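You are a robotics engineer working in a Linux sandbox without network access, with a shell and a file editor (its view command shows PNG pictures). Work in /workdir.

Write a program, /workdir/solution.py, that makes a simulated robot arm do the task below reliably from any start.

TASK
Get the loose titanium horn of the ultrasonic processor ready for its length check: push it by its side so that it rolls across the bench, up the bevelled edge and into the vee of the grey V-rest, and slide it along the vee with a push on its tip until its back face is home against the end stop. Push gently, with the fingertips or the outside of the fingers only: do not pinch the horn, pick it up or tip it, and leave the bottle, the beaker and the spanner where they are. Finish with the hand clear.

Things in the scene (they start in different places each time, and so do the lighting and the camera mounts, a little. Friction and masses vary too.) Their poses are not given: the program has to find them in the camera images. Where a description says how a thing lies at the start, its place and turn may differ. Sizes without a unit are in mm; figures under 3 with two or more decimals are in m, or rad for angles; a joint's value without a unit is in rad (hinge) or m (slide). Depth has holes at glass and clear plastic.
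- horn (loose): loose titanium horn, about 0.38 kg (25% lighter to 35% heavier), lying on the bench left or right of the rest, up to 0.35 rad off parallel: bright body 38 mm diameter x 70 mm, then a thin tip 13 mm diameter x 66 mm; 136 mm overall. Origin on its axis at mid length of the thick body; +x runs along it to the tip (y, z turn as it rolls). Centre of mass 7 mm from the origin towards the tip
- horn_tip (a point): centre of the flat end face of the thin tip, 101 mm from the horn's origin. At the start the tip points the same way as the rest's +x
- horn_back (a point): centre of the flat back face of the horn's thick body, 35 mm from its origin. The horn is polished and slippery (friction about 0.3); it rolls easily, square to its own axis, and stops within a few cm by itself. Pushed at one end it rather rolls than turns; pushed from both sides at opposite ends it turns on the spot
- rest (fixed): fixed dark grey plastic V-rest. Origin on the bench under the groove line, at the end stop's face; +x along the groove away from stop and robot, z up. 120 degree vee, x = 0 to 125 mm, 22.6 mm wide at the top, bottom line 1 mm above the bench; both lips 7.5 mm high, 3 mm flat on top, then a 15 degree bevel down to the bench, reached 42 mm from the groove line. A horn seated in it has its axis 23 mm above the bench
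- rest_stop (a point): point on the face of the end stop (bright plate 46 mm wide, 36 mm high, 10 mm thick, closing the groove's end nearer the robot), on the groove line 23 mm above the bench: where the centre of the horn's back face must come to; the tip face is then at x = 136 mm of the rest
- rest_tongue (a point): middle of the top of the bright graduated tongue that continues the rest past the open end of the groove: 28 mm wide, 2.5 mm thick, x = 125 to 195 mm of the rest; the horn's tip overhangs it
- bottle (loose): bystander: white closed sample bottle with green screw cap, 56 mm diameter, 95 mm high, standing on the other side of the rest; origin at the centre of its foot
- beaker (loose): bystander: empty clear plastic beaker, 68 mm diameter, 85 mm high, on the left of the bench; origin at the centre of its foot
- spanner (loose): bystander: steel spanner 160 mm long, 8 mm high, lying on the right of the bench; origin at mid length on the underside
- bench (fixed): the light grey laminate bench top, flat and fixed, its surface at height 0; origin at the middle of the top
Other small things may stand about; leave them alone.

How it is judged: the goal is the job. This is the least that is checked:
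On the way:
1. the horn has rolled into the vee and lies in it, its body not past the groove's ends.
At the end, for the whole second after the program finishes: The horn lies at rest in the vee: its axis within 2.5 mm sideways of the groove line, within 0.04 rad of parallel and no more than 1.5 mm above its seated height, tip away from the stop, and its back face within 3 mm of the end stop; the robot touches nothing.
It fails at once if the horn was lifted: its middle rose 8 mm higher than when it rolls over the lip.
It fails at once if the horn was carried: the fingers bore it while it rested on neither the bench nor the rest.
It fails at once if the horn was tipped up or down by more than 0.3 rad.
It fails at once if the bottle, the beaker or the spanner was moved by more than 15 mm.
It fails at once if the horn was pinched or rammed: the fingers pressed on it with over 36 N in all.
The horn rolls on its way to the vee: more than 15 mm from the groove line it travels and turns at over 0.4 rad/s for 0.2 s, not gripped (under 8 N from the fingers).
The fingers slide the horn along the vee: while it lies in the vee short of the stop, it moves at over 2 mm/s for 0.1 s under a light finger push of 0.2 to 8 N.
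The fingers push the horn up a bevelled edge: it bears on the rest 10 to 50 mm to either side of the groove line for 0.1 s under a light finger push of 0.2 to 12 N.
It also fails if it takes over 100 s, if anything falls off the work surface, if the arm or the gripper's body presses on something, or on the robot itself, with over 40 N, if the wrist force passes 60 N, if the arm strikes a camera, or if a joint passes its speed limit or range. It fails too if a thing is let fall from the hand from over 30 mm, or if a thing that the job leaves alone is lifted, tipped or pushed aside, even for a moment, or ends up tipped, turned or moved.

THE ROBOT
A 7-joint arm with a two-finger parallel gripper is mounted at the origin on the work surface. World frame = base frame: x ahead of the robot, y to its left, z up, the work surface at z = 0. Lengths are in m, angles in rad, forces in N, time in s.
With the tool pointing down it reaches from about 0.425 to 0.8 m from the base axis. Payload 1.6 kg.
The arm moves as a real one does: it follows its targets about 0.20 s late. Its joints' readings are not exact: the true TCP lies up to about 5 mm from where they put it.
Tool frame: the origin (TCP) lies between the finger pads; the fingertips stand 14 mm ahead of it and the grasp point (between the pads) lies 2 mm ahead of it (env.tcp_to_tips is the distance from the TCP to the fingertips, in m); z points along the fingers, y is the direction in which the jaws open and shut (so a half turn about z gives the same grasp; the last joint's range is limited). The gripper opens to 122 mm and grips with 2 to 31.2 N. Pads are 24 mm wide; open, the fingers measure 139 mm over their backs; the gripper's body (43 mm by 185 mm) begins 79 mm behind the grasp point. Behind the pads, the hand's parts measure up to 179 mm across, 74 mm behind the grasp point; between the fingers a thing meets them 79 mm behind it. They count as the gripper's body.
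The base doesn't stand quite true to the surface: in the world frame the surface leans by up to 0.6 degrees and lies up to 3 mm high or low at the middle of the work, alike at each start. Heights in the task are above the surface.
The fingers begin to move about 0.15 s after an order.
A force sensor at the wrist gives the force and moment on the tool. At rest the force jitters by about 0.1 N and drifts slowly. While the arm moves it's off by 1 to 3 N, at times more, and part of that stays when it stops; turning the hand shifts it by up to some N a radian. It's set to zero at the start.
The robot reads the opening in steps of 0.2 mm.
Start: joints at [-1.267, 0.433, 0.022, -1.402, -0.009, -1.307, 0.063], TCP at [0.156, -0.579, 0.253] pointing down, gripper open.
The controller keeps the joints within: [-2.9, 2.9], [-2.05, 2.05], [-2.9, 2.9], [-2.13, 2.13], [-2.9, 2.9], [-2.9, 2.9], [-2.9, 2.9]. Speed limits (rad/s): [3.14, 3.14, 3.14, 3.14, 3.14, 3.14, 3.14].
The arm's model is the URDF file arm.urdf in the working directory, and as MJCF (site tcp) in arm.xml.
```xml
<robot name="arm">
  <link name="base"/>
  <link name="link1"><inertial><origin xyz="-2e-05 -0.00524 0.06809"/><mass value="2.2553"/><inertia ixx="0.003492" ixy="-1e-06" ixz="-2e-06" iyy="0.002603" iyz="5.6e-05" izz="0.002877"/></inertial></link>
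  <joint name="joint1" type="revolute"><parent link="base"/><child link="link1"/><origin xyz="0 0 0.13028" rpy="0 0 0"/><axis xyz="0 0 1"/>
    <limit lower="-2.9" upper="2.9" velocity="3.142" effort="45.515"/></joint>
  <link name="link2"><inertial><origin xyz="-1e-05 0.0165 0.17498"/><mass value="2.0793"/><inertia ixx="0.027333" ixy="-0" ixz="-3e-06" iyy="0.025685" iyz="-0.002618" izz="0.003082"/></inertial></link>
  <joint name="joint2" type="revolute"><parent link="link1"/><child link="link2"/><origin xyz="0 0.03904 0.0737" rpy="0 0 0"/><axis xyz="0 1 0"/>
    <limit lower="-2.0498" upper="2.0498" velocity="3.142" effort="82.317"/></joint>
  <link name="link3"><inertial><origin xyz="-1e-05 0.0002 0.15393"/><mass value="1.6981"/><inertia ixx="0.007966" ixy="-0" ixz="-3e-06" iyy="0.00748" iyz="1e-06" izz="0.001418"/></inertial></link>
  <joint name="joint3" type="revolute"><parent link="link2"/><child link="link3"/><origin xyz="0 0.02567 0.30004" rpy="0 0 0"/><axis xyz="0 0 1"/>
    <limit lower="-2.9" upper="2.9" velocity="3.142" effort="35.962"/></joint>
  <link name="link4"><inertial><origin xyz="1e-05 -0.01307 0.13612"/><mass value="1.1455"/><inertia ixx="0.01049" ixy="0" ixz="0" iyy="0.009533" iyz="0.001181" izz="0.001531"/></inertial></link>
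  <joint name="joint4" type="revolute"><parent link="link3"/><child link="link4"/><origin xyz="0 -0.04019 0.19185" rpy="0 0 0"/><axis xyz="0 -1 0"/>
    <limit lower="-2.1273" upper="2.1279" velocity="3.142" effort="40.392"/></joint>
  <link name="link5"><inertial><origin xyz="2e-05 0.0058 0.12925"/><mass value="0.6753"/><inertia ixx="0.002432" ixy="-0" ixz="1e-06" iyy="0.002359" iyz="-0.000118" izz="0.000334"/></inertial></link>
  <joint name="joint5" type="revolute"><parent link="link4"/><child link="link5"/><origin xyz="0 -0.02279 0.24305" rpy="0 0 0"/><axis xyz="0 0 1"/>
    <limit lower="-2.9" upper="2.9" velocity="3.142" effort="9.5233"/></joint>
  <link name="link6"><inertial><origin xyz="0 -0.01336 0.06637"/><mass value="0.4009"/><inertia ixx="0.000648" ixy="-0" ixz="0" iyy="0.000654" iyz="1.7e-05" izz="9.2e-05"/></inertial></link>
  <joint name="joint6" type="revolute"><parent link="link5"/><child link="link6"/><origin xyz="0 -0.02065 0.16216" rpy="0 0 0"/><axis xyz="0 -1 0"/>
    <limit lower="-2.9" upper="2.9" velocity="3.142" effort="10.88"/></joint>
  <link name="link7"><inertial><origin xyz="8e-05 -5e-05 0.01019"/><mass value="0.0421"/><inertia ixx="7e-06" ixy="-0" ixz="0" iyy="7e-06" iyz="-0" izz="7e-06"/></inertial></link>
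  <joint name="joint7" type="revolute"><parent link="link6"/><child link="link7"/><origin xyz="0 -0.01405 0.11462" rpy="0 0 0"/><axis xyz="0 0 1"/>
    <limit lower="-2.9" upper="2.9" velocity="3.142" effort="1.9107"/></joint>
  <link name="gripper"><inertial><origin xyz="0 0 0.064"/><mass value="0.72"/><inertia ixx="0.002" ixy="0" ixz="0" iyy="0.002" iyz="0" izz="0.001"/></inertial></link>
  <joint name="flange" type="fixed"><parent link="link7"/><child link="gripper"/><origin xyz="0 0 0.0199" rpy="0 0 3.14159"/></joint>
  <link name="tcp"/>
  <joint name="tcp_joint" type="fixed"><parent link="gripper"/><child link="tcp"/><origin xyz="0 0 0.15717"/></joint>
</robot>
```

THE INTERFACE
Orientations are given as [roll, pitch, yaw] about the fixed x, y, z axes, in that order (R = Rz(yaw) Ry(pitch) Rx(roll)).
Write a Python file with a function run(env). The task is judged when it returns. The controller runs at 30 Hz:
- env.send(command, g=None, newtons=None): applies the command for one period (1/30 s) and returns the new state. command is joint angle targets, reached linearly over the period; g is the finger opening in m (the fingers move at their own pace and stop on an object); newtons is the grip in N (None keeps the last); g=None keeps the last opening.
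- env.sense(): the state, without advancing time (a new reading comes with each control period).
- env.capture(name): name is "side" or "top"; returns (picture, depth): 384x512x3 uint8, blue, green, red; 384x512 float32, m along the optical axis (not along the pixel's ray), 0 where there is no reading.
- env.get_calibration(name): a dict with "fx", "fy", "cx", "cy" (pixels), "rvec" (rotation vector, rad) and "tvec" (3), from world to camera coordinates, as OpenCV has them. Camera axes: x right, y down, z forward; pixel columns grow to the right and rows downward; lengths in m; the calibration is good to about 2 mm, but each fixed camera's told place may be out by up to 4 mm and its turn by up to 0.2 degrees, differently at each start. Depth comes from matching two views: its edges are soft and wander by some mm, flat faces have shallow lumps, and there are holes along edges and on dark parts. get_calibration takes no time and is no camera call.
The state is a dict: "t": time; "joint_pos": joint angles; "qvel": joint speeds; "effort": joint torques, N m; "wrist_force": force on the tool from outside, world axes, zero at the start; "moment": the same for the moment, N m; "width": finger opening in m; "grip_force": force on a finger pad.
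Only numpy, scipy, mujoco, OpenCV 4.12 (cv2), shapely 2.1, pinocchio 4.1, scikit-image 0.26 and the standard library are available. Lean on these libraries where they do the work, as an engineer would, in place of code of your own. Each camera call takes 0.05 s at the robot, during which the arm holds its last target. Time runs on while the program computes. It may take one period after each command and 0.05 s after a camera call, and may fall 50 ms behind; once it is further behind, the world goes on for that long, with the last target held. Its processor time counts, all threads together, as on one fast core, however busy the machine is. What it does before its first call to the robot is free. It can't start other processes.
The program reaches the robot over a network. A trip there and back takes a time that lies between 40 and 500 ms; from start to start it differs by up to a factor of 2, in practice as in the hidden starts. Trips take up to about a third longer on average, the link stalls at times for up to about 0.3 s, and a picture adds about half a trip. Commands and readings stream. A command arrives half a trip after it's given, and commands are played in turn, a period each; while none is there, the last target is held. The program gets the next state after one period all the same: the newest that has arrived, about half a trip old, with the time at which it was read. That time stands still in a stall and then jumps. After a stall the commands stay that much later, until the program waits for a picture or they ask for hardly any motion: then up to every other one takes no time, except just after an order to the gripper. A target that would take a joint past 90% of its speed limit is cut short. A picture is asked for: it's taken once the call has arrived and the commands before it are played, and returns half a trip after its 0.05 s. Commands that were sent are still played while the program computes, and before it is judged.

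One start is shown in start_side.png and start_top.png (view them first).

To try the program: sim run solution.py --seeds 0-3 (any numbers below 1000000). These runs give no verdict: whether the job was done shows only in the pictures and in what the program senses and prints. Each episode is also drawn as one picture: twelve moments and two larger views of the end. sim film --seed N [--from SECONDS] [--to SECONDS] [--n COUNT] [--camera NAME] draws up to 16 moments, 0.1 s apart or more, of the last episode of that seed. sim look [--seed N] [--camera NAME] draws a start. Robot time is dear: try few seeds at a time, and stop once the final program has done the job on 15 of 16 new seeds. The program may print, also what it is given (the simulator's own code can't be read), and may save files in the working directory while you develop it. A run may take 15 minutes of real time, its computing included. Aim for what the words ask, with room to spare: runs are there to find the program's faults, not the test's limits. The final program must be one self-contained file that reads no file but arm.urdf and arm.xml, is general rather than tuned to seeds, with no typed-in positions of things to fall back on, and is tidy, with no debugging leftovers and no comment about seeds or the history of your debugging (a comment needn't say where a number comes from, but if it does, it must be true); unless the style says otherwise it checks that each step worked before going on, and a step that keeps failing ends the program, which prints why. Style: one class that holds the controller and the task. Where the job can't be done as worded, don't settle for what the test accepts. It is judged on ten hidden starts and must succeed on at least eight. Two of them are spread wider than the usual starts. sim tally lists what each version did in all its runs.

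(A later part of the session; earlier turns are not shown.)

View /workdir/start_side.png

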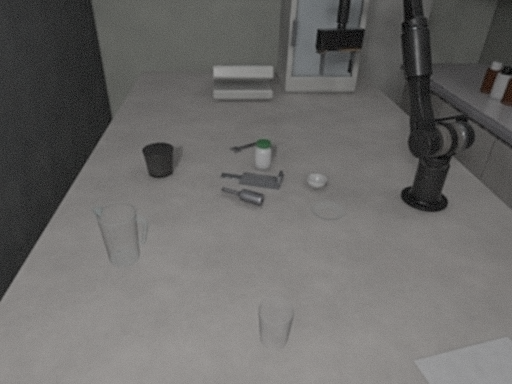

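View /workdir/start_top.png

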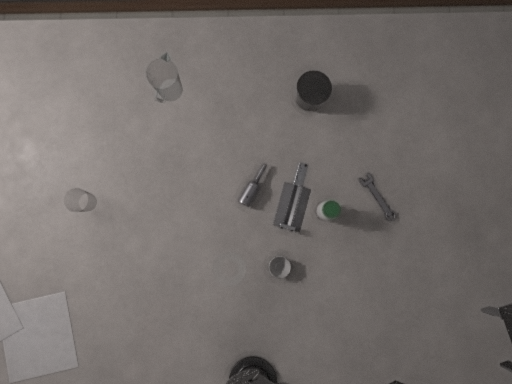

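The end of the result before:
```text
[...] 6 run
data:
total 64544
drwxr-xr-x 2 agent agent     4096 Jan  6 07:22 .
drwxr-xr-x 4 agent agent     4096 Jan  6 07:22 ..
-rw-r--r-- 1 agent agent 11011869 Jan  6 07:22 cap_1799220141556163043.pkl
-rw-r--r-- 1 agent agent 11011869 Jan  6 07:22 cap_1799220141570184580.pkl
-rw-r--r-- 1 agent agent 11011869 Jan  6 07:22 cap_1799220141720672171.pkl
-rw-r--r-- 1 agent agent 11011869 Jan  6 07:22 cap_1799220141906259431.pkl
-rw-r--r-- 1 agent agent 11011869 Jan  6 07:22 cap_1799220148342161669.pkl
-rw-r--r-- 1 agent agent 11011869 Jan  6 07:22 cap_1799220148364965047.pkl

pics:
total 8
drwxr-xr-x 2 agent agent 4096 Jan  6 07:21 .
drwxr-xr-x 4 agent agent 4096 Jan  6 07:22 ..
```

```bash
cd /workdir; cat > viz.py <<'E'
import numpy as np,pickle,glob,cv2
def cloud(d,c):
    R=cv2.Rodrigues(np.array(c['rvec']))[0];t=np.array(c['tvec'])
    v,u=np.mgrid[:384,:512]
    P=np.stack([(u-c['cx'])/c['fx']*d,(v-c['cy'])/c['fy']*d,d],-1)
    return (P-t)@R
rows=[];full=[]
for f in sorted(glob.glob('data/cap_*')):
    o=pickle.load(open(f,'rb'));row=[]
    for n,(u0,v0) in (('top',(176,130)),('side',(176,120))):
        im=np.mean([a[0] for a in o[n]],0);D=np.array([a[1] for a in o[n]])
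        d=D.sum(0)/np.maximum((D>0).sum(0),1)
        P=cloud(d,o[n+'_cal']);z=P[...,2]
        R=cv2.Rodrigues(np.array(o[n+'_cal']['rvec']))[0]
        print(n,-R.T@o[n+'_cal']['tvec'],np.median(z[150:250,200:300]),np.std((D[0]-D[1])[150:250,100:150]))
        h=cv2.applyColorMap(np.clip((z+.01)/.06*255,0,255).astype('u1'),cv2.COLORMAP_TURBO);h[d==0]=0
        if n=='top':full.append(im.astype('u1'))
        for a in (np.clip(im*1.4,0,255).astype('u1'),h):
            row.append(cv2.resize(a[v0:v0+130,u0:u0+160],None,fx=3,fy=3,interpolation=cv2.INTER_NEAREST))
    rows.append(np.hstack(row))
cv2.imwrite('a.png',np.vstack(rows[:3]));cv2.imwrite('b.png',np.vstack(rows[3:]))
cv2.imwrite('c.png',np.vstack([np.hstack(full[:3]),np.hstack(full[3:6])]))
E
python3 viz.py
```

View /workdir/a.png

View /workdir/c.png

```text
top [0.39533266 0.02830076 1.20617431] 0.003096743471946246 0.10719604
side [0.6232072  0.99702364 0.65829417] -0.00016424526780614424 0.12742923
top [0.40858619 0.0113862  1.20768721] 0.006978402709180298 0.10255565
side [0.60779203 1.00151771 0.62234167] 0.006090895677581642 0.14449209
top [0.38567567 0.01037137 1.20314227] 0.0021546947303971477 0.10541587
side [0.62762097 0.99420113 0.63693441] 0.002364732724304969 0.12931569
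top [4.00849499e-01 4.23558147e-04 1.18064649e+00] 0.0021559791979783617 0.10849753
side [0.62819858 0.97958277 0.62284386] -0.00028275400947524976 0.121747546
top [0.39464472 0.02281725 1.19447454] 0.0023869230974068144 0.10272218
side [0.61171952 0.99111096 0.64118812] 0.0036834717768763512 0.16661902
top [ 0.38629466 -0.00241634  1.20748308] 0.0009502647184816517 0.099115945
side [0.64325507 0.96783092 0.65167198] -0.0023883616136263774 0.13676088
```

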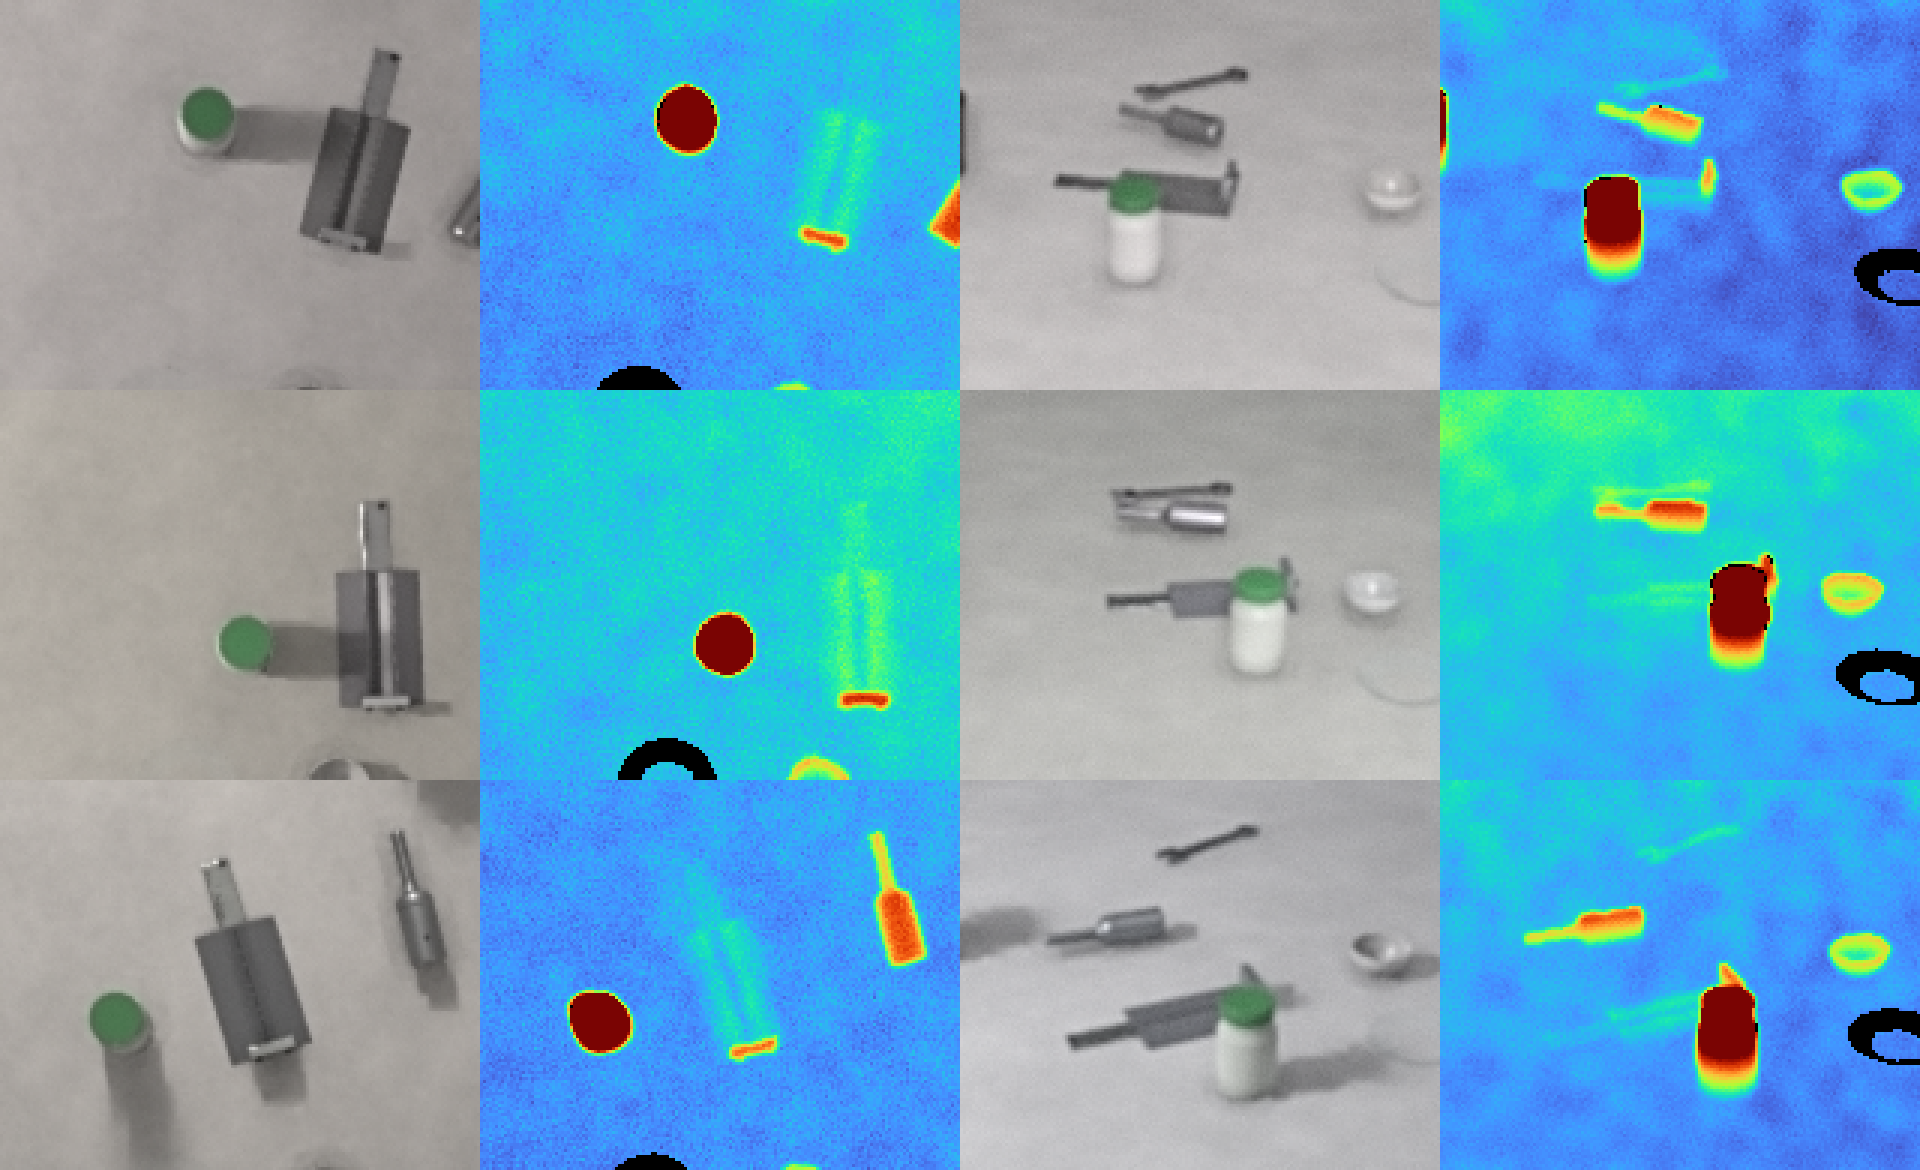

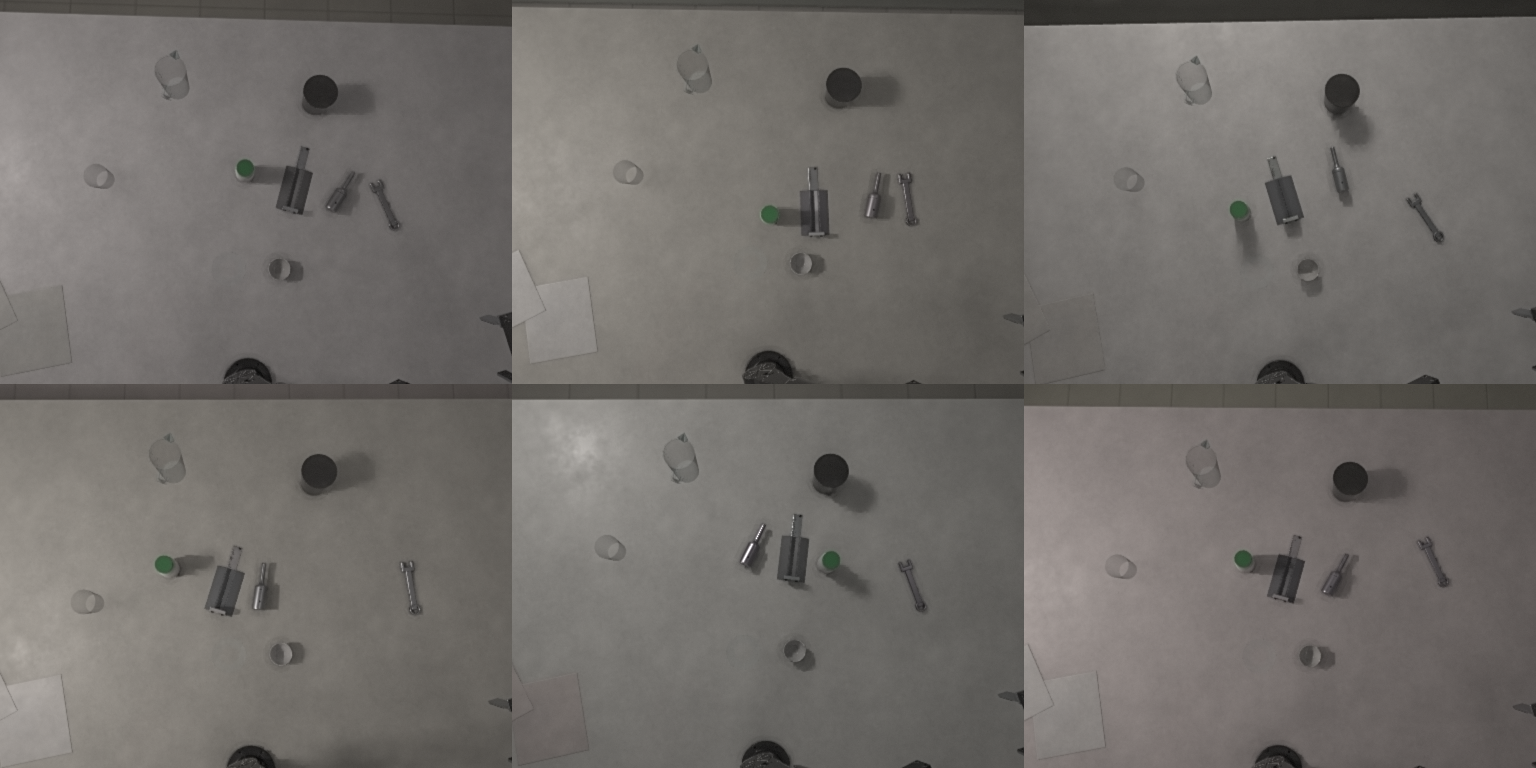

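```bash
cd /workdir; cat > ex1.py <<'E'
import numpy as np, pickle, time, mujoco
from scipy.spatial.transform import Rotation as Ro
m=mujoco.MjModel.from_xml_path('arm.xml');d=mujoco.MjData(m)
def fk(q):
    d.qpos[:]=q;mujoco.mj_kinematics(m,d);mujoco.mj_comPos(m,d);return d.site_xpos[0].copy(),d.site_xmat[0].reshape(3,3).copy()
def ik(p,R,q):
    q=q.copy();J=np.zeros((6,7))
    for i in range(20):
        a,B=fk(q);e=np.r_[p-a,Ro.from_matrix(R@B.T).as_rotvec()]
        if np.abs(e).max()<1e-6:break
        mujoco.mj_jacSite(m,d,J[:3],J[3:],0);K=J.copy();K[:,2]=0
        q+=K.T@np.linalg.solve(K@K.T+1e-5*np.eye(6),e)
    return q
def down(yaw): # jaw direction
    y=np.array([np.cos(yaw),np.sin(yaw),0]);z=np.array([0,0,-1.]);return np.c_[np.cross(y,z),y,z]
def run(env):
    log=[];pics={}
    S={'q':env.sense()['joint_pos'].copy()}
    print(fk(S['q']))
    def send(q,g=None):
        s=env.send(q,g);S['q']=q;log.append((s['t'],fk(q)[0],fk(s['joint_pos'])[0],s['wrist_force'],q,s['joint_pos'],s['effort'],s['width']));return s
    def go(p,R,T,g=None):
        a,B=fk(S['q']);w=Ro.from_matrix(R@B.T).as_rotvec();n=int(T*30)
        for i in range(1,n+1):
            u=i/n;u=u**3*(10-15*u+6*u*u)
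            send(ik(a+(np.array(p)-a)*u,Ro.from_rotvec(w*u).as_matrix()@B,S['q']),g)
    def hold(T,g=None):
        for i in range(int(T*30)):s=send(S['q'],g)
        return s
    def snap(k):
        s=hold(1.0);pics[k]=(s,fk(s['joint_pos']),{n:env.capture(n) for n in('top','side')})
    pics['cal']={n:env.get_calibration(n) for n in('top','side')}
    y0=np.arctan2(*fk(S['q'])[1][1::-1,1]);print(y0)
    Y=0 if abs(y0)<1.6 else np.pi
    snap('start')
    go([.55,-.1,.3],down(Y),3);go([.5,.5,.42],down(Y),3);snap('open');hold(1,0.04);snap('half');hold(1,0.0);snap('shut')
    go([.5,.5,.42],down(Y+np.pi/2),2);snap('shut90')
    go([.55,.2,.2],down(Y),3);go([.55,.2,.04],down(Y),2);snap('low');
    s=hold(.5);f0=s['wrist_force'];p=np.array([.55,.2,.04]);print('descend',len(log))
    while p[2]>0:
        p[2]-=.004/30;s=send(ik(p,down(Y),S['q']))
        if s['wrist_force'][2]-f0[2]>5:break
    hold(1);go([.55,.2,.04],down(Y),1);hold(1,.04);snap('low40')
    print('lateral',len(log))
    go([.55,.28,.04],down(Y),4);hold(1);go([.52,.28,.04],down(Y),4);hold(1)
    pickle.dump((log,pics),open('data/ex1.pkl','wb'))
E
sim run ex1.py --seeds 1; ls pics; sim look --seed 1 --camera foo
```

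```text
seed 1: ran (47.03 s)
  peaks (forces smoothed over 0.04 s; joint_speed as a share of its limit): {'wrist_N': 11.12, 'joint_speed': 0.46}
  printed:
    (array([ 0.16098149, -0.57572417,  0.24906303]), array([[ 0.26376463, -0.96457405,  0.00501265],
           [-0.96457069, -0.2637263 ,  0.00719872],
           [-0.00562173, -0.00673383, -0.99996153]]))
    -2.874703215470853
    descend 645
    lateral 956
seed 1 drawn, picture: /workdir/pics/film_7_1.png
1 run
film_7_1.png
refused: cameras: side, top
```

```bash
cd /workdir; cat > v2.py <<'E'
import numpy as np,pickle,cv2
log,pics=pickle.load(open('data/ex1.pkl','rb'))
rows=[]
for n in ('side','top'):
  row=[]
  for k in ('open','half','shut','shut90','low','low40'):
    s,(p,R),im=pics[k];c=pics['cal'][n]
    K=np.array([[c['fx'],0,c['cx']],[0,c['fy'],c['cy']],[0,0,1]])
    pts=np.array([p,p+R[:,2]*.014])
    uv=cv2.projectPoints(pts,np.array(c['rvec']),np.array(c['tvec']),K,None)[0][:,0]
    a=cv2.copyMakeBorder(im[n][0],200,200,200,200,0)
    u,v=uv[0].astype(int)+200
    a=cv2.resize(np.clip(a[v-90:v+38,u-64:u+64]*1.8,0,255).astype('u1'),None,fx=5,fy=5,interpolation=cv2.INTER_CUBIC)
    for w in uv: cv2.circle(a,tuple((((w+200-[u-64,v-90])+.5)*5).astype(int)),2,(0,0,255),-1)
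    row.append(a)
  cv2.imwrite(n+'.png',np.vstack([np.hstack(row[:3]),np.hstack(row[3:])]))
np.set_printoptions(precision=2,suppress=True,linewidth=200)
for i in list(range(560,len(log),8)):
    l=log[i];print(i,round(l[0],2),l[1]*1e3,(l[2]-l[1])*1e3,l[3],l[7])
E
python3 v2.py
```

View /workdir/side.png

View /workdir/pics/film_7_1.png

View /workdir/top.png

```text
560 21.35 [550.   200.   162.37] [ 0.15 -0.08 32.59] [-0.59 -0.09  0.18] 0.000513
568 21.6 [550. 200. 125.] [ 0.14  0.06 48.94] [-1.24 -0.79  0.15] 0.000513
576 21.88 [550.   200.    86.25] [ 0.15  0.17 51.36] [-0.81 -0.72  0.31] 0.000513
584 22.14 [550.   200.    56.56] [ 0.1   0.11 43.45] [ 0.4   0.48 -0.51] 0.000513
592 22.43 [550.   200.    42.12] [ 0.03  0.11 22.96] [ 0.29 -0.59 -0.13] 0.000513
600 22.68 [550. 200.  40.] [0.01 0.07 6.86] [ 0.22 -0.47  0.28] 0.000513
608 22.95 [550. 200.  40.] [0.1  0.14 0.78] [0.05 0.17 0.51] 0.000513
616 23.23 [550. 200.  40.] [0.07 0.09 0.16] [-0.05 -0.    0.25] 0.000513
624 23.48 [550. 200.  40.] [0.01 0.1  0.03] [-0.19 -0.01  0.18] 0.000513
632 24.27 [550. 200.  40.] [-0.    0.07 -0.01] [-0.16 -0.02  0.43] 0.000513
640 24.54 [550. 200.  40.] [-0.01  0.09 -0.01] [-0.08 -0.06  0.21] 0.000513
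648 24.81 [550.   200.    39.47] [-0.02  0.07  0.52] [0.03 0.04 0.31] 0.000513
656 25.07 [550.  200.   38.4] [0.17 0.14 1.54] [ 0.04 -0.06  0.49] 0.000513
664 25.34 [550.   200.    37.33] [-0.09  0.07  1.32] [-0.13  0.01  0.22] 0.000513
672 25.61 [550.   200.    36.27] [-0.05  0.1   1.38] [-0.09  0.09  0.26] 0.000513
680 25.87 [550.  200.   35.2] [-0.01  0.05  1.45] [-0.13  0.21  0.07] 0.000513
688 26.13 [550.   200.    34.13] [-0.01  0.09  1.45] [-0.26 -0.24 -0.08] 0.000513
696 26.42 [550.   200.    33.07] [-0.02  0.09  1.38] [-0.3  -0.25 -0.01] 0.000513
704 26.68 [550. 200.  32.] [-0.    0.06  1.38] [-0.16 -0.14  0.32] 0.000513
712 26.93 [550.   200.    30.93] [-0.01  0.08  1.44] [-0.22 -0.12  0.34] 0.000513
720 27.21 [550.   200.    29.87] [ 0.11 -0.3   1.79] [-0.11 -0.32  0.02] 0.000513
728 27.48 [550.  200.   28.8] [ 0.07 -0.25  1.83] [-0.19 -0.14  0.04] 0.000513
736 27.73 [550.   200.    27.73] [ 0.09 -0.28  1.95] [-0.16  0.01  0.03] 0.000513
744 28.01 [550.   200.    26.67] [ 0.1  -0.32  1.87] [-0.02 -0.09  0.24] 0.000513
752 28.25 [550.  200.   25.6] [ 0.08 -0.25  1.99] [-0.11 -0.21  0.05] 0.000513
760 28.53 [550.   200.    24.53] [ 0.09 -0.32  1.91] [-0.04 -0.31  0.35] 0.000513
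768 28.81 [550.   200.    23.47] [ 0.09 -0.27  1.88] [ 0.06 -0.24  0.13] 0.000513
776 29.07 [550.  200.   22.4] [ 0.09 -0.34  1.87] [-0.04 -0.18  0.16] 0.000513
784 29.33 [550.   200.    21.33] [ 0.07 -0.24  1.91] [-0.25 -0.27  0.06] 0.000513
792 29.61 [550.   200.    20.27] [ 0.12 -0.37  1.89] [ 0.12 -0.21  0.32] 0.000513
800 29.88 [550.  200.   19.2] [ 0.09 -0.27  1.88] [-0.19 -0.11  0.11] 0.000513
808 30.12 [550.   200.    18.13] [ 0.11 -0.34  1.95] [-0.17 -0.1   0.29] 0.000513
816 30.41 [550.   200.    17.07] [ 0.07 -0.24  1.88] [-0.06  0.16  0.17] 0.000513
824 30.68 [550. 200.  16.] [ 0.11 -0.33  1.92] [-0.19  0.11  1.11] 0.000513
832 30.95 [550.   200.    14.93] [ 0.09 -0.31  2.93] [-0.17 -0.03  3.54] 0.000513
840 31.21 [550.   200.    14.53] [ 0.11 -0.29  3.26] [-1.53 -0.29  7.9 ] 0.000513
848 31.47 [550.   200.    14.53] [ 0.1  -0.29  3.22] [-2.34 -0.8  10.68] 0.000513
856 31.74 [550.   200.    14.53] [ 0.1  -0.29  3.23] [-2.4  -0.99 11.08] 0.000513
864 32.0 [550.   200.    14.53] [ 0.11 -0.29  3.22] [-2.41 -0.92 11.1 ] 0.000513
872 32.27 [550.   200.    16.74] [ 0.11 -0.28  1.02] [-2.53 -0.87 11.12] 0.000513
880 32.55 [550.   200.    27.27] [ 0.11 -0.28 -9.51] [-2.07 -0.71 10.66] 0.000513
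888 32.81 [550.   200.    37.79] [ -0.17  -0.35 -19.89] [2.85 0.72 1.67] 0.000513
896 33.07 [550. 200.  40.] [ -2.21  -0.4  -10.58] [-0.76  0.04  0.18] 0.000513
904 33.34 [550. 200.  40.] [-0.35  0.31 -1.28] [-0.26 -0.28  0.18] 0.000513
912 33.61 [550. 200.  40.] [-0.23  0.47 -0.19] [-0.5  -0.16  0.06] 0.036936000000000004
920 33.87 [550. 200.  40.] [-0.15  0.44 -0.05] [-0.3  -0.12 -0.2 ] 0.040014
928 34.13 [550. 200.  40.] [-0.15  0.46 -0.03] [-0.25 -0.28 -0.09] 0.040014
936 34.41 [550. 200.  40.] [-0.14  0.45 -0.02] [-0.47 -0.15 -0.05] 0.040014
944 34.67 [550. 200.  40.] [-0.17  0.5  -0.02] [-0.41 -0.29  0.17] 0.040014
952 34.94 [550. 200.  40.] [-0.17  0.51 -0.03] [-0.24 -0.32  0.04] 0.040014
960 35.75 [550.   200.05  40.  ] [-0.18  0.46 -0.03] [-0.27 -0.19  0.14] 0.040014
968 36.02 [550.   200.86  40.  ] [-0.18 -0.34 -0.04] [-0.39 -0.13  0.09] 0.040014
976 36.28 [550.   203.24  40.  ] [-0.09 -2.7   0.09] [-0.32 -0.01 -0.1 ] 0.040014
984 36.56 [550.   207.59  40.  ] [ 0.72 -6.36  0.78] [-0.31 -0.14 -0.23] 0.040014
992 36.83 [550.   213.94  40.  ] [ 0.63 -7.74  1.93] [-0.63 -0.5  -0.48] 0.040014
1000 37.08 [550.   222.02  40.  ] [ 0.88 -9.65  3.32] [-0.08 -0.43  0.44] 0.040014
1008 37.35 [550.   231.33  40.  ] [  0.09 -11.65   0.88] [-0.09  0.03  0.01] 0.040014
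1016 37.62 [550.   241.25  40.  ] [ -0.1  -12.8    0.02] [0.08 0.23 0.47] 0.040014
1024 37.89 [550.   251.08  40.  ] [ -0.13 -12.59  -0.08] [-0.11 -0.23  0.52] 0.040014
1032 38.13 [550.   260.14  40.  ] [  0.01 -13.05  -0.02] [-0.13 -0.4   0.24] 0.040014
1040 38.42 [550.   267.82  40.  ] [  0.06 -10.87  -0.  ] [-0.26  0.24  0.24] 0.040014
1048 38.69 [550.   273.69  40.  ] [ 0.04 -8.33  0.  ] [-0.02 -0.08  0.07] 0.040014
1056 38.92 [550.   277.53  40.  ] [ 0.05 -6.62  0.  ] [-0.43 -0.23 -0.07] 0.040014
1064 39.23 [550.   279.47  40.  ] [ 0.   -3.46 -0.  ] [-0.16  0.02  0.42] 0.040014
1072 39.47 [550.   279.99  40.  ] [ 0.07 -2.83  0.01] [-0.41  0.    0.1 ] 0.040014
1080 39.75 [550. 280.  40.] [ 0.07 -0.79  0.01] [-0.25 -0.14  0.24] 0.040014
1088 40.02 [550. 280.  40.] [ 0.07 -0.22  0.02] [-0.35 -0.32 -0.08] 0.040014
1096 40.28 [550. 280.  40.] [ 0.08 -0.2   0.02] [-0.34 -0.2   0.14] 0.040014
1104 40.55 [550. 280.  40.] [ 0.1  -0.2   0.02] [-0.29 -0.23  0.13] 0.040014
1112 40.79 [549.95 280.    40.  ] [ 0.15 -0.19  0.02] [-0.27 -0.22  0.04] 0.040014
1120 41.08 [549.52 280.    40.  ] [ 0.57 -0.2   0.02] [-0.46 -0.27  0.16] 0.040014
1128 41.35 [548.45 280.    40.  ] [ 1.64 -0.19  0.03] [-0.24 -0.08  0.35] 0.040014
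1136 41.62 [546.63 280.    40.  ] [3.41 0.61 0.03] [-0.37 -0.17 -0.02] 0.040014
1144 41.88 [544.07 280.    40.  ] [ 3.99  0.13 -1.42] [-0.09 -0.63  0.24] 0.040014
1152 42.15 [540.91 280.    40.  ] [ 3.91 -0.58 -3.22] [-0.21 -0.17  0.39] 0.040014
1160 42.39 [537.33 280.    40.  ] [ 5.5  -0.29 -0.92] [-0.2  -0.2   0.21] 0.040014
1168 42.68 [533.6 280.   40. ] [ 5.7  -0.14  0.03] [-0.09 -0.11  0.21] 0.040014
1176 42.95 [529.96 280.    40.  ] [ 5.69 -0.14  0.09] [-0.14 -0.1   0.08] 0.040014
1184 43.22 [526.67 280.    40.  ] [ 5.26 -0.14  0.07] [-0.36  0.05  0.26] 0.040014
1192 43.49 [523.95 280.    40.  ] [ 4.39 -0.13  0.04] [-0.02 -0.09  0.32] 0.040014
1200 43.75 [521.94 280.    40.  ] [3.31 0.26 0.  ] [-0.14 -0.36  0.17] 0.040014
1208 44.02 [520.68 280.    40.  ] [2.15 0.2  0.02] [ 0.   -0.11  0.4 ] 0.040014
1216 44.25 [520.11 280.    40.  ] [1.31 0.17 0.01] [-0.18 -0.15  0.04] 0.040014
1224 44.54 [520. 280.  40.] [ 0.29  0.17 -0.01] [-0.15 -0.15  0.22] 0.040014
1232 44.82 [520. 280.  40.] [-0.03  0.16 -0.01] [-0.07 -0.44 -0.16] 0.040014
1240 45.08 [520. 280.  40.] [-0.07  0.16 -0.03] [-0.12 -0.15 -0.07] 0.040014
1248 45.34 [520. 280.  40.] [-0.07  0.17 -0.02] [-0.1  -0.31  0.06] 0.040014
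```

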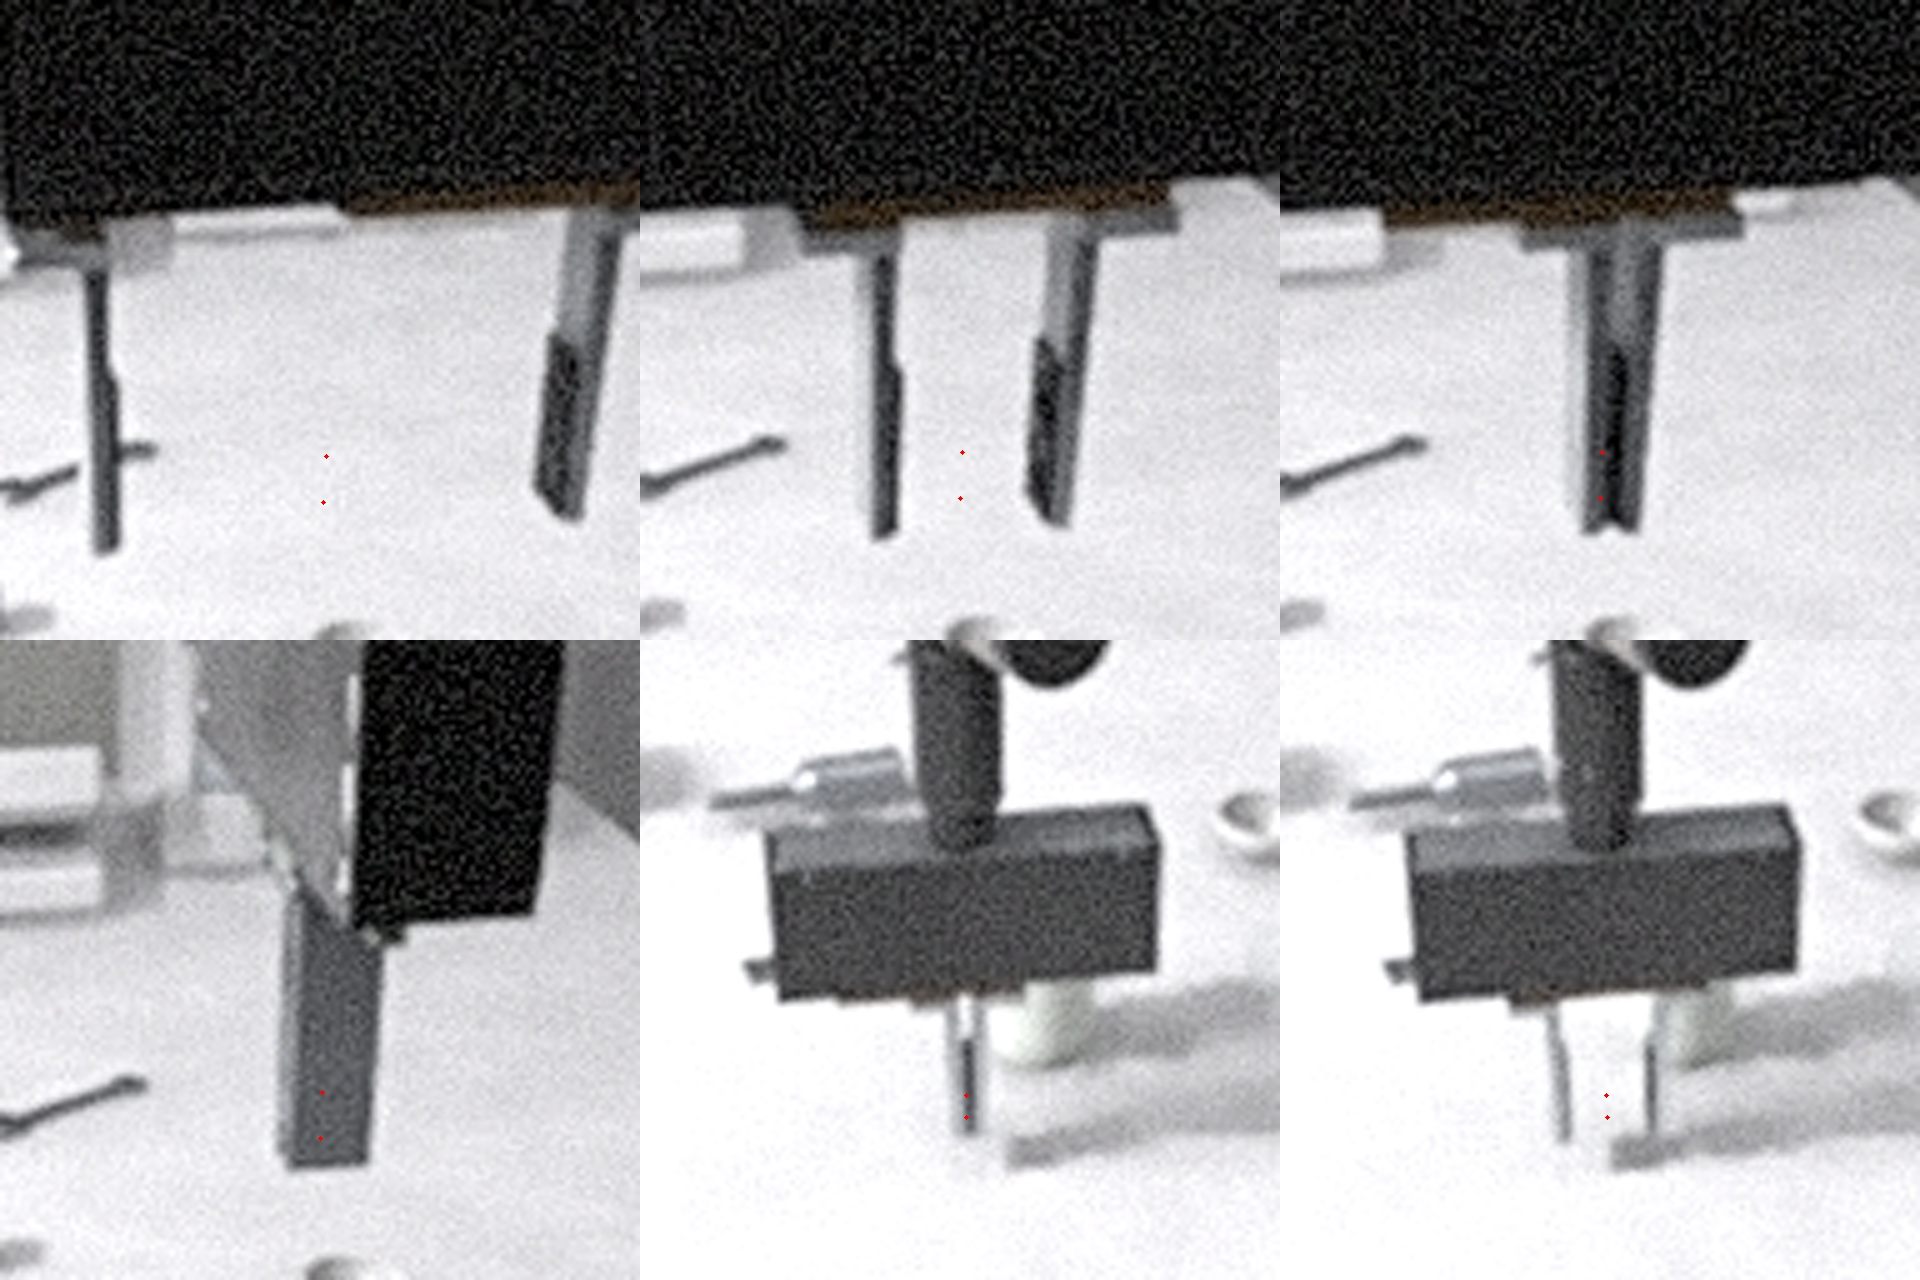

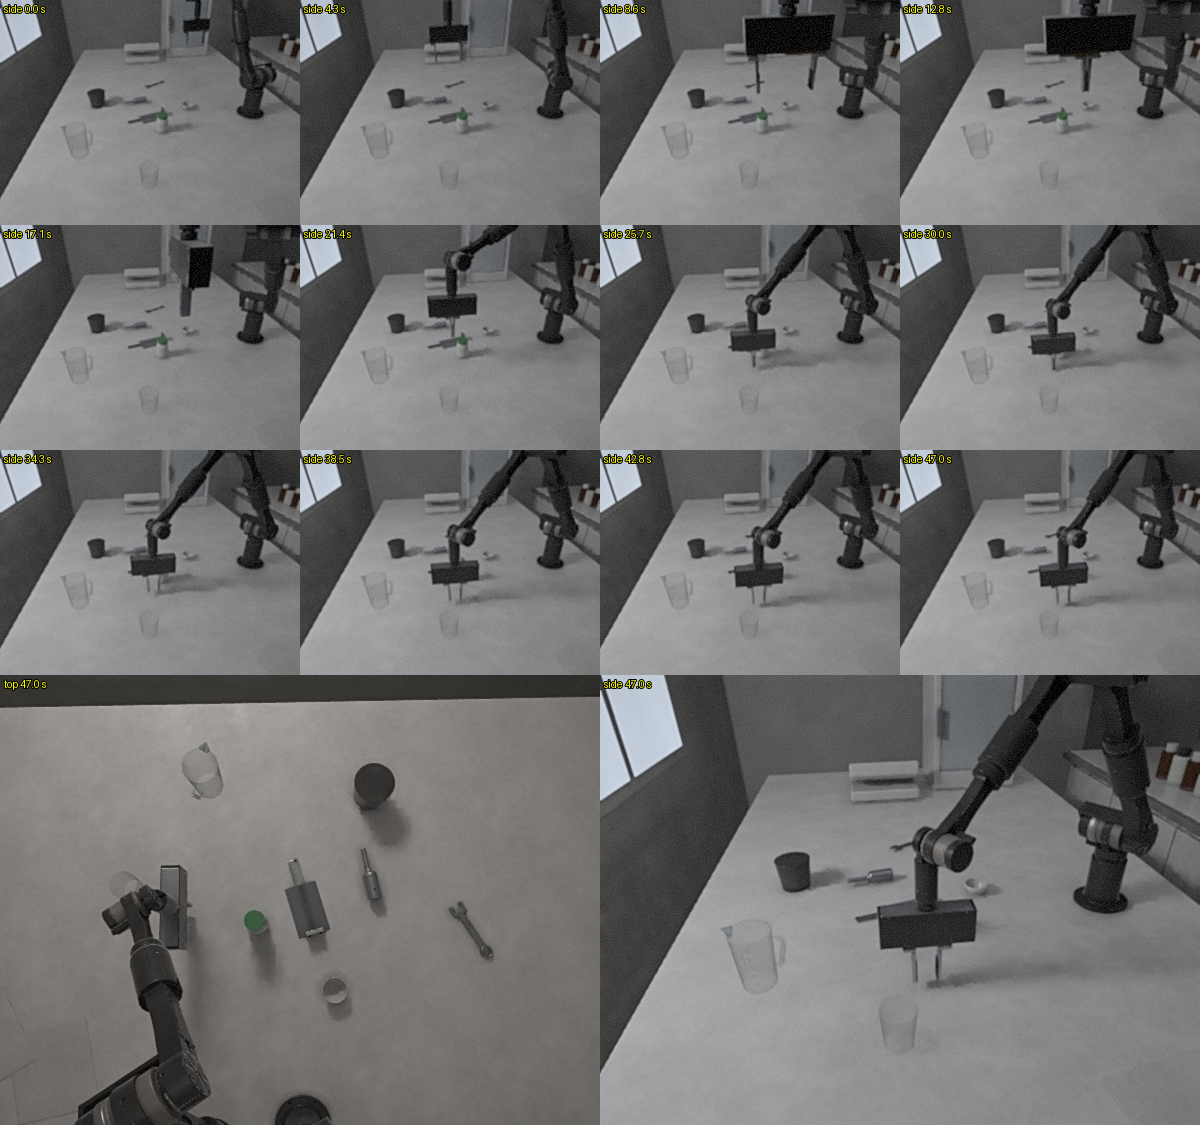

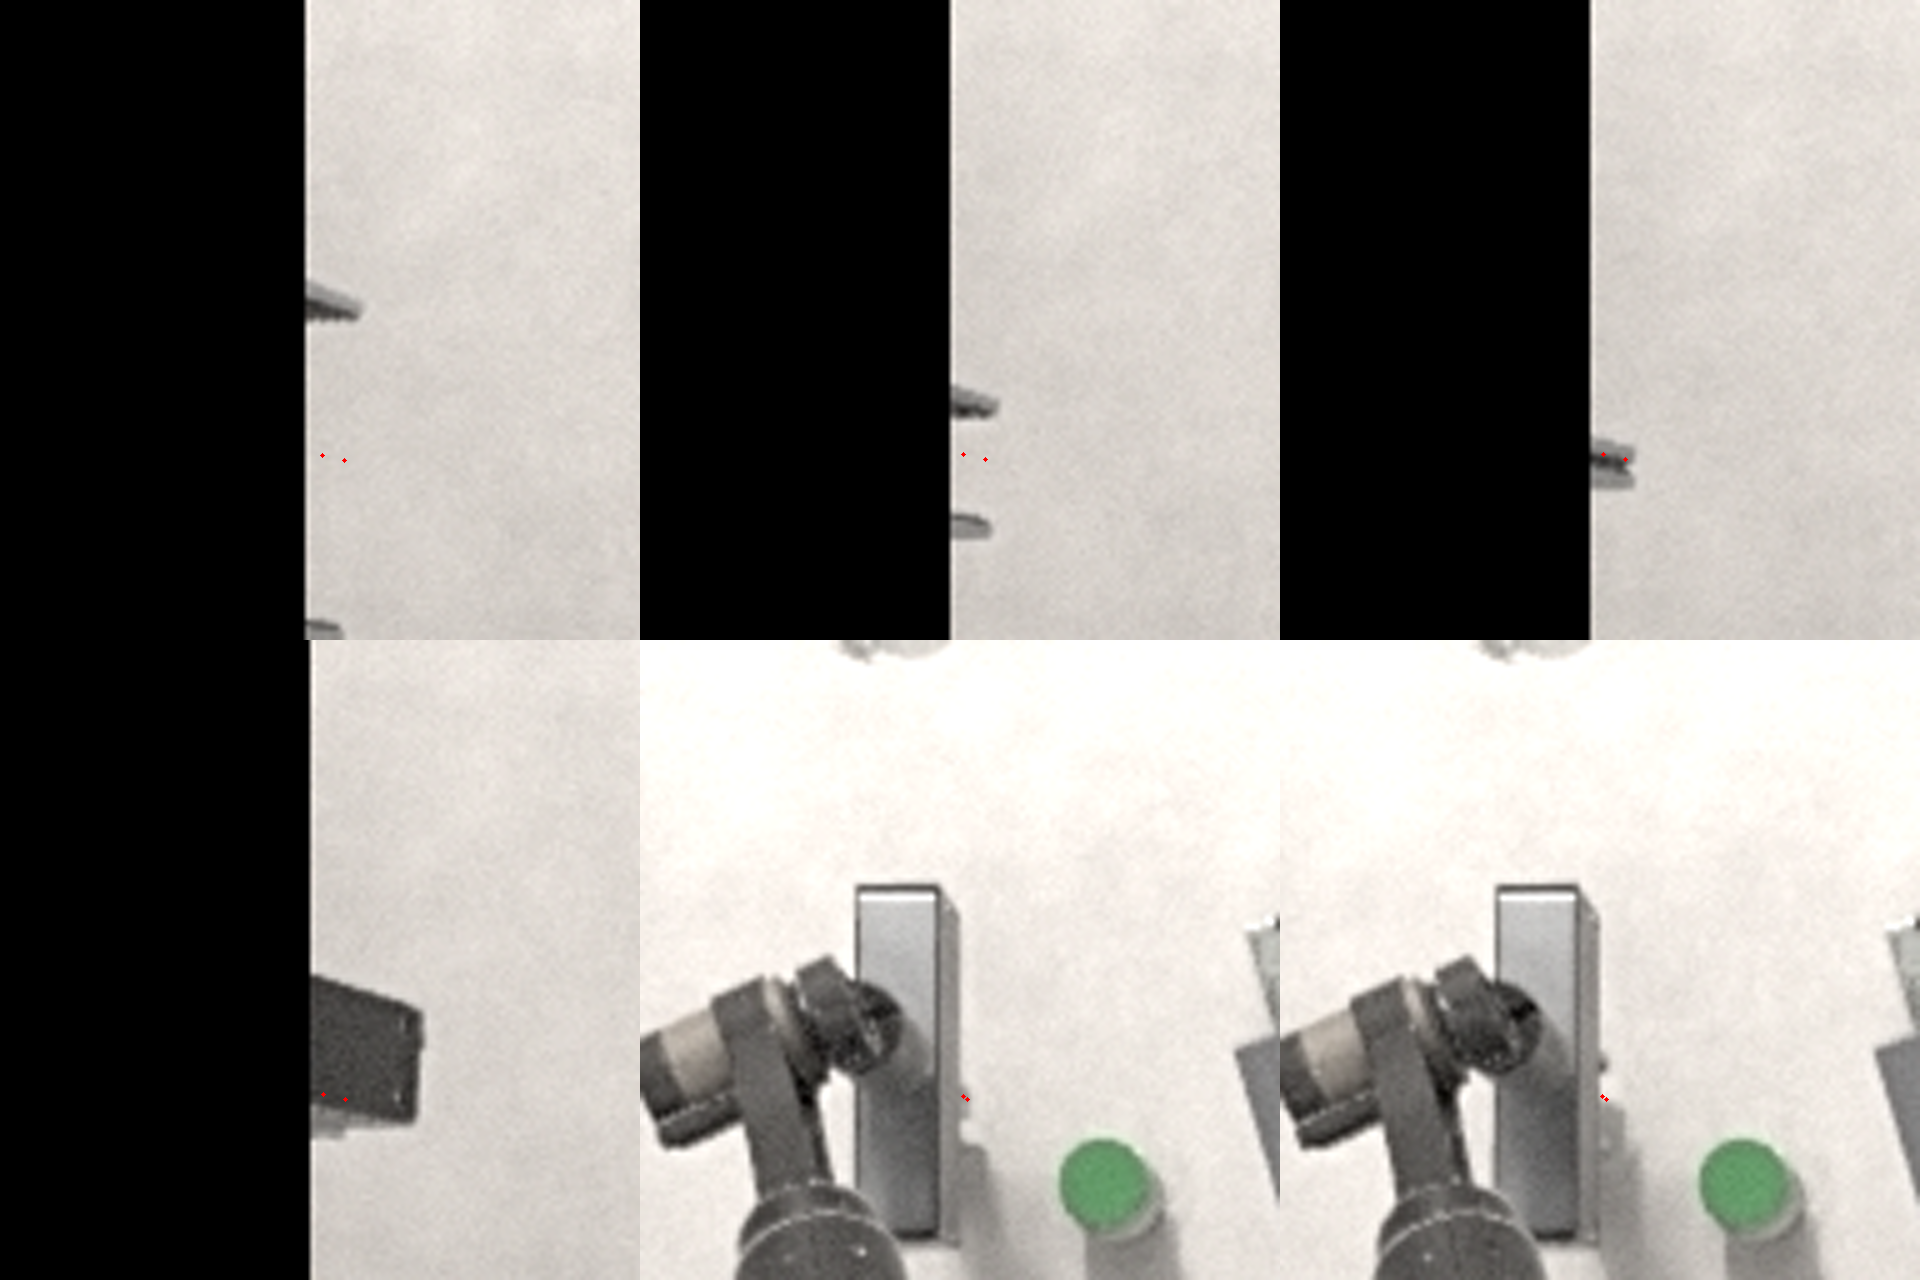

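```bash
cd /workdir; cat > v3.py <<'E'
import numpy as np,pickle,cv2
exec(open('viz.py').read().split('rows=[]')[0])
log,pics=pickle.load(open('data/ex1.pkl','rb'))
out=[]
for k in('low','low40'):
    s,(p,R),im=pics[k];d=im['top'][1];P=cloud(d,pics['cal']['top']);L=(P-p)@R
    m=(d>0)&(abs(L[...,0])<.012)&(abs(L[...,1])<.085)&(abs(L[...,1])>.05)
    print(np.percentile(L[m][:,2],[5,25,50,75,95]))
    h=cv2.applyColorMap(np.clip((P[...,2])/.3*255,0,255).astype('u1'),cv2.COLORMAP_TURBO);h[d==0]=0
    out.append(cv2.resize(h[130:260,110:240],None,fx=6,fy=6,interpolation=cv2.INTER_NEAREST))
    m=(d>0)&(abs(L[...,0])<.04)&(abs(L[...,1])<.11)&(abs(L[...,2]-np.median(L[m][:,2]))<.005)
    print(np.percentile(L[m][:,0],[0,2,98,100]),np.percentile(L[m][:,1],[0,2,98,100]))
s,(p,R),im=pics['start'];d=im['top'][1];P=cloud(d,pics['cal']['top'])
h=cv2.applyColorMap(np.clip((P[...,2]+.01)/.16*255,0,255).astype('u1'),cv2.COLORMAP_TURBO);h[d==0]=0
out.append(cv2.resize(h,(1040,780),interpolation=cv2.INTER_NEAREST))
print(P[80:100,310:325,2].max())
cv2.imwrite('a.png',np.hstack(out[1:]))
E
python3 v3.py; python3 -c "
import mujoco;print(mujoco.__version__,mujoco.mj_multiRay.__doc__)"
```

View /workdir/a.png

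```text
[-0.36819074 -0.15609564 -0.1531825   0.03392617  0.04046281]
[-0.02908258 -0.0267232   0.01271288  0.01493022] [-0.08586389 -0.08460401  0.09068799  0.09575528]
[-0.36956892 -0.15587326 -0.15278143  0.03006434  0.04078369]
[-0.02734577 -0.02452415  0.01254411  0.01437389] [-0.08653687 -0.08352198  0.09065752  0.09544328]
1.2031422713737092
3.10.0 mj_multiRay(m: mujoco._structs.MjModel, d: mujoco._structs.MjData, pnt: typing.Annotated[numpy.typing.NDArray[numpy.float64], "[3, 1]"], vec: typing.Annotated[numpy.typing.NDArray[numpy.float64], "[m, 1]"], geomgroup: typing.Annotated[numpy.typing.NDArray[numpy.uint8], "[6, 1]"] | None, flg_static: bool, bodyexclude: typing.SupportsInt | typing.SupportsIndex, geomid: typing.Annotated[numpy.typing.NDArray[numpy.int32], "[m, 1]", "flags.writeable"], dist: typing.Annotated[numpy.typing.NDArray[numpy.float64], "[m, 1]", "flags.writeable"], normal: typing.Annotated[numpy.typing.NDArray[numpy.float64], "[m, 1]", "flags.writeable"] | None, nray: typing.SupportsInt | typing.SupportsIndex, cutoff: typing.SupportsFloat | typing.SupportsIndex) -> None

Intersect multiple rays emanating from a single point, compute normals if given. Similar semantics to mj_ray, but vec, normal and dist are arrays. Geoms further than cutoff are ignored.
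```

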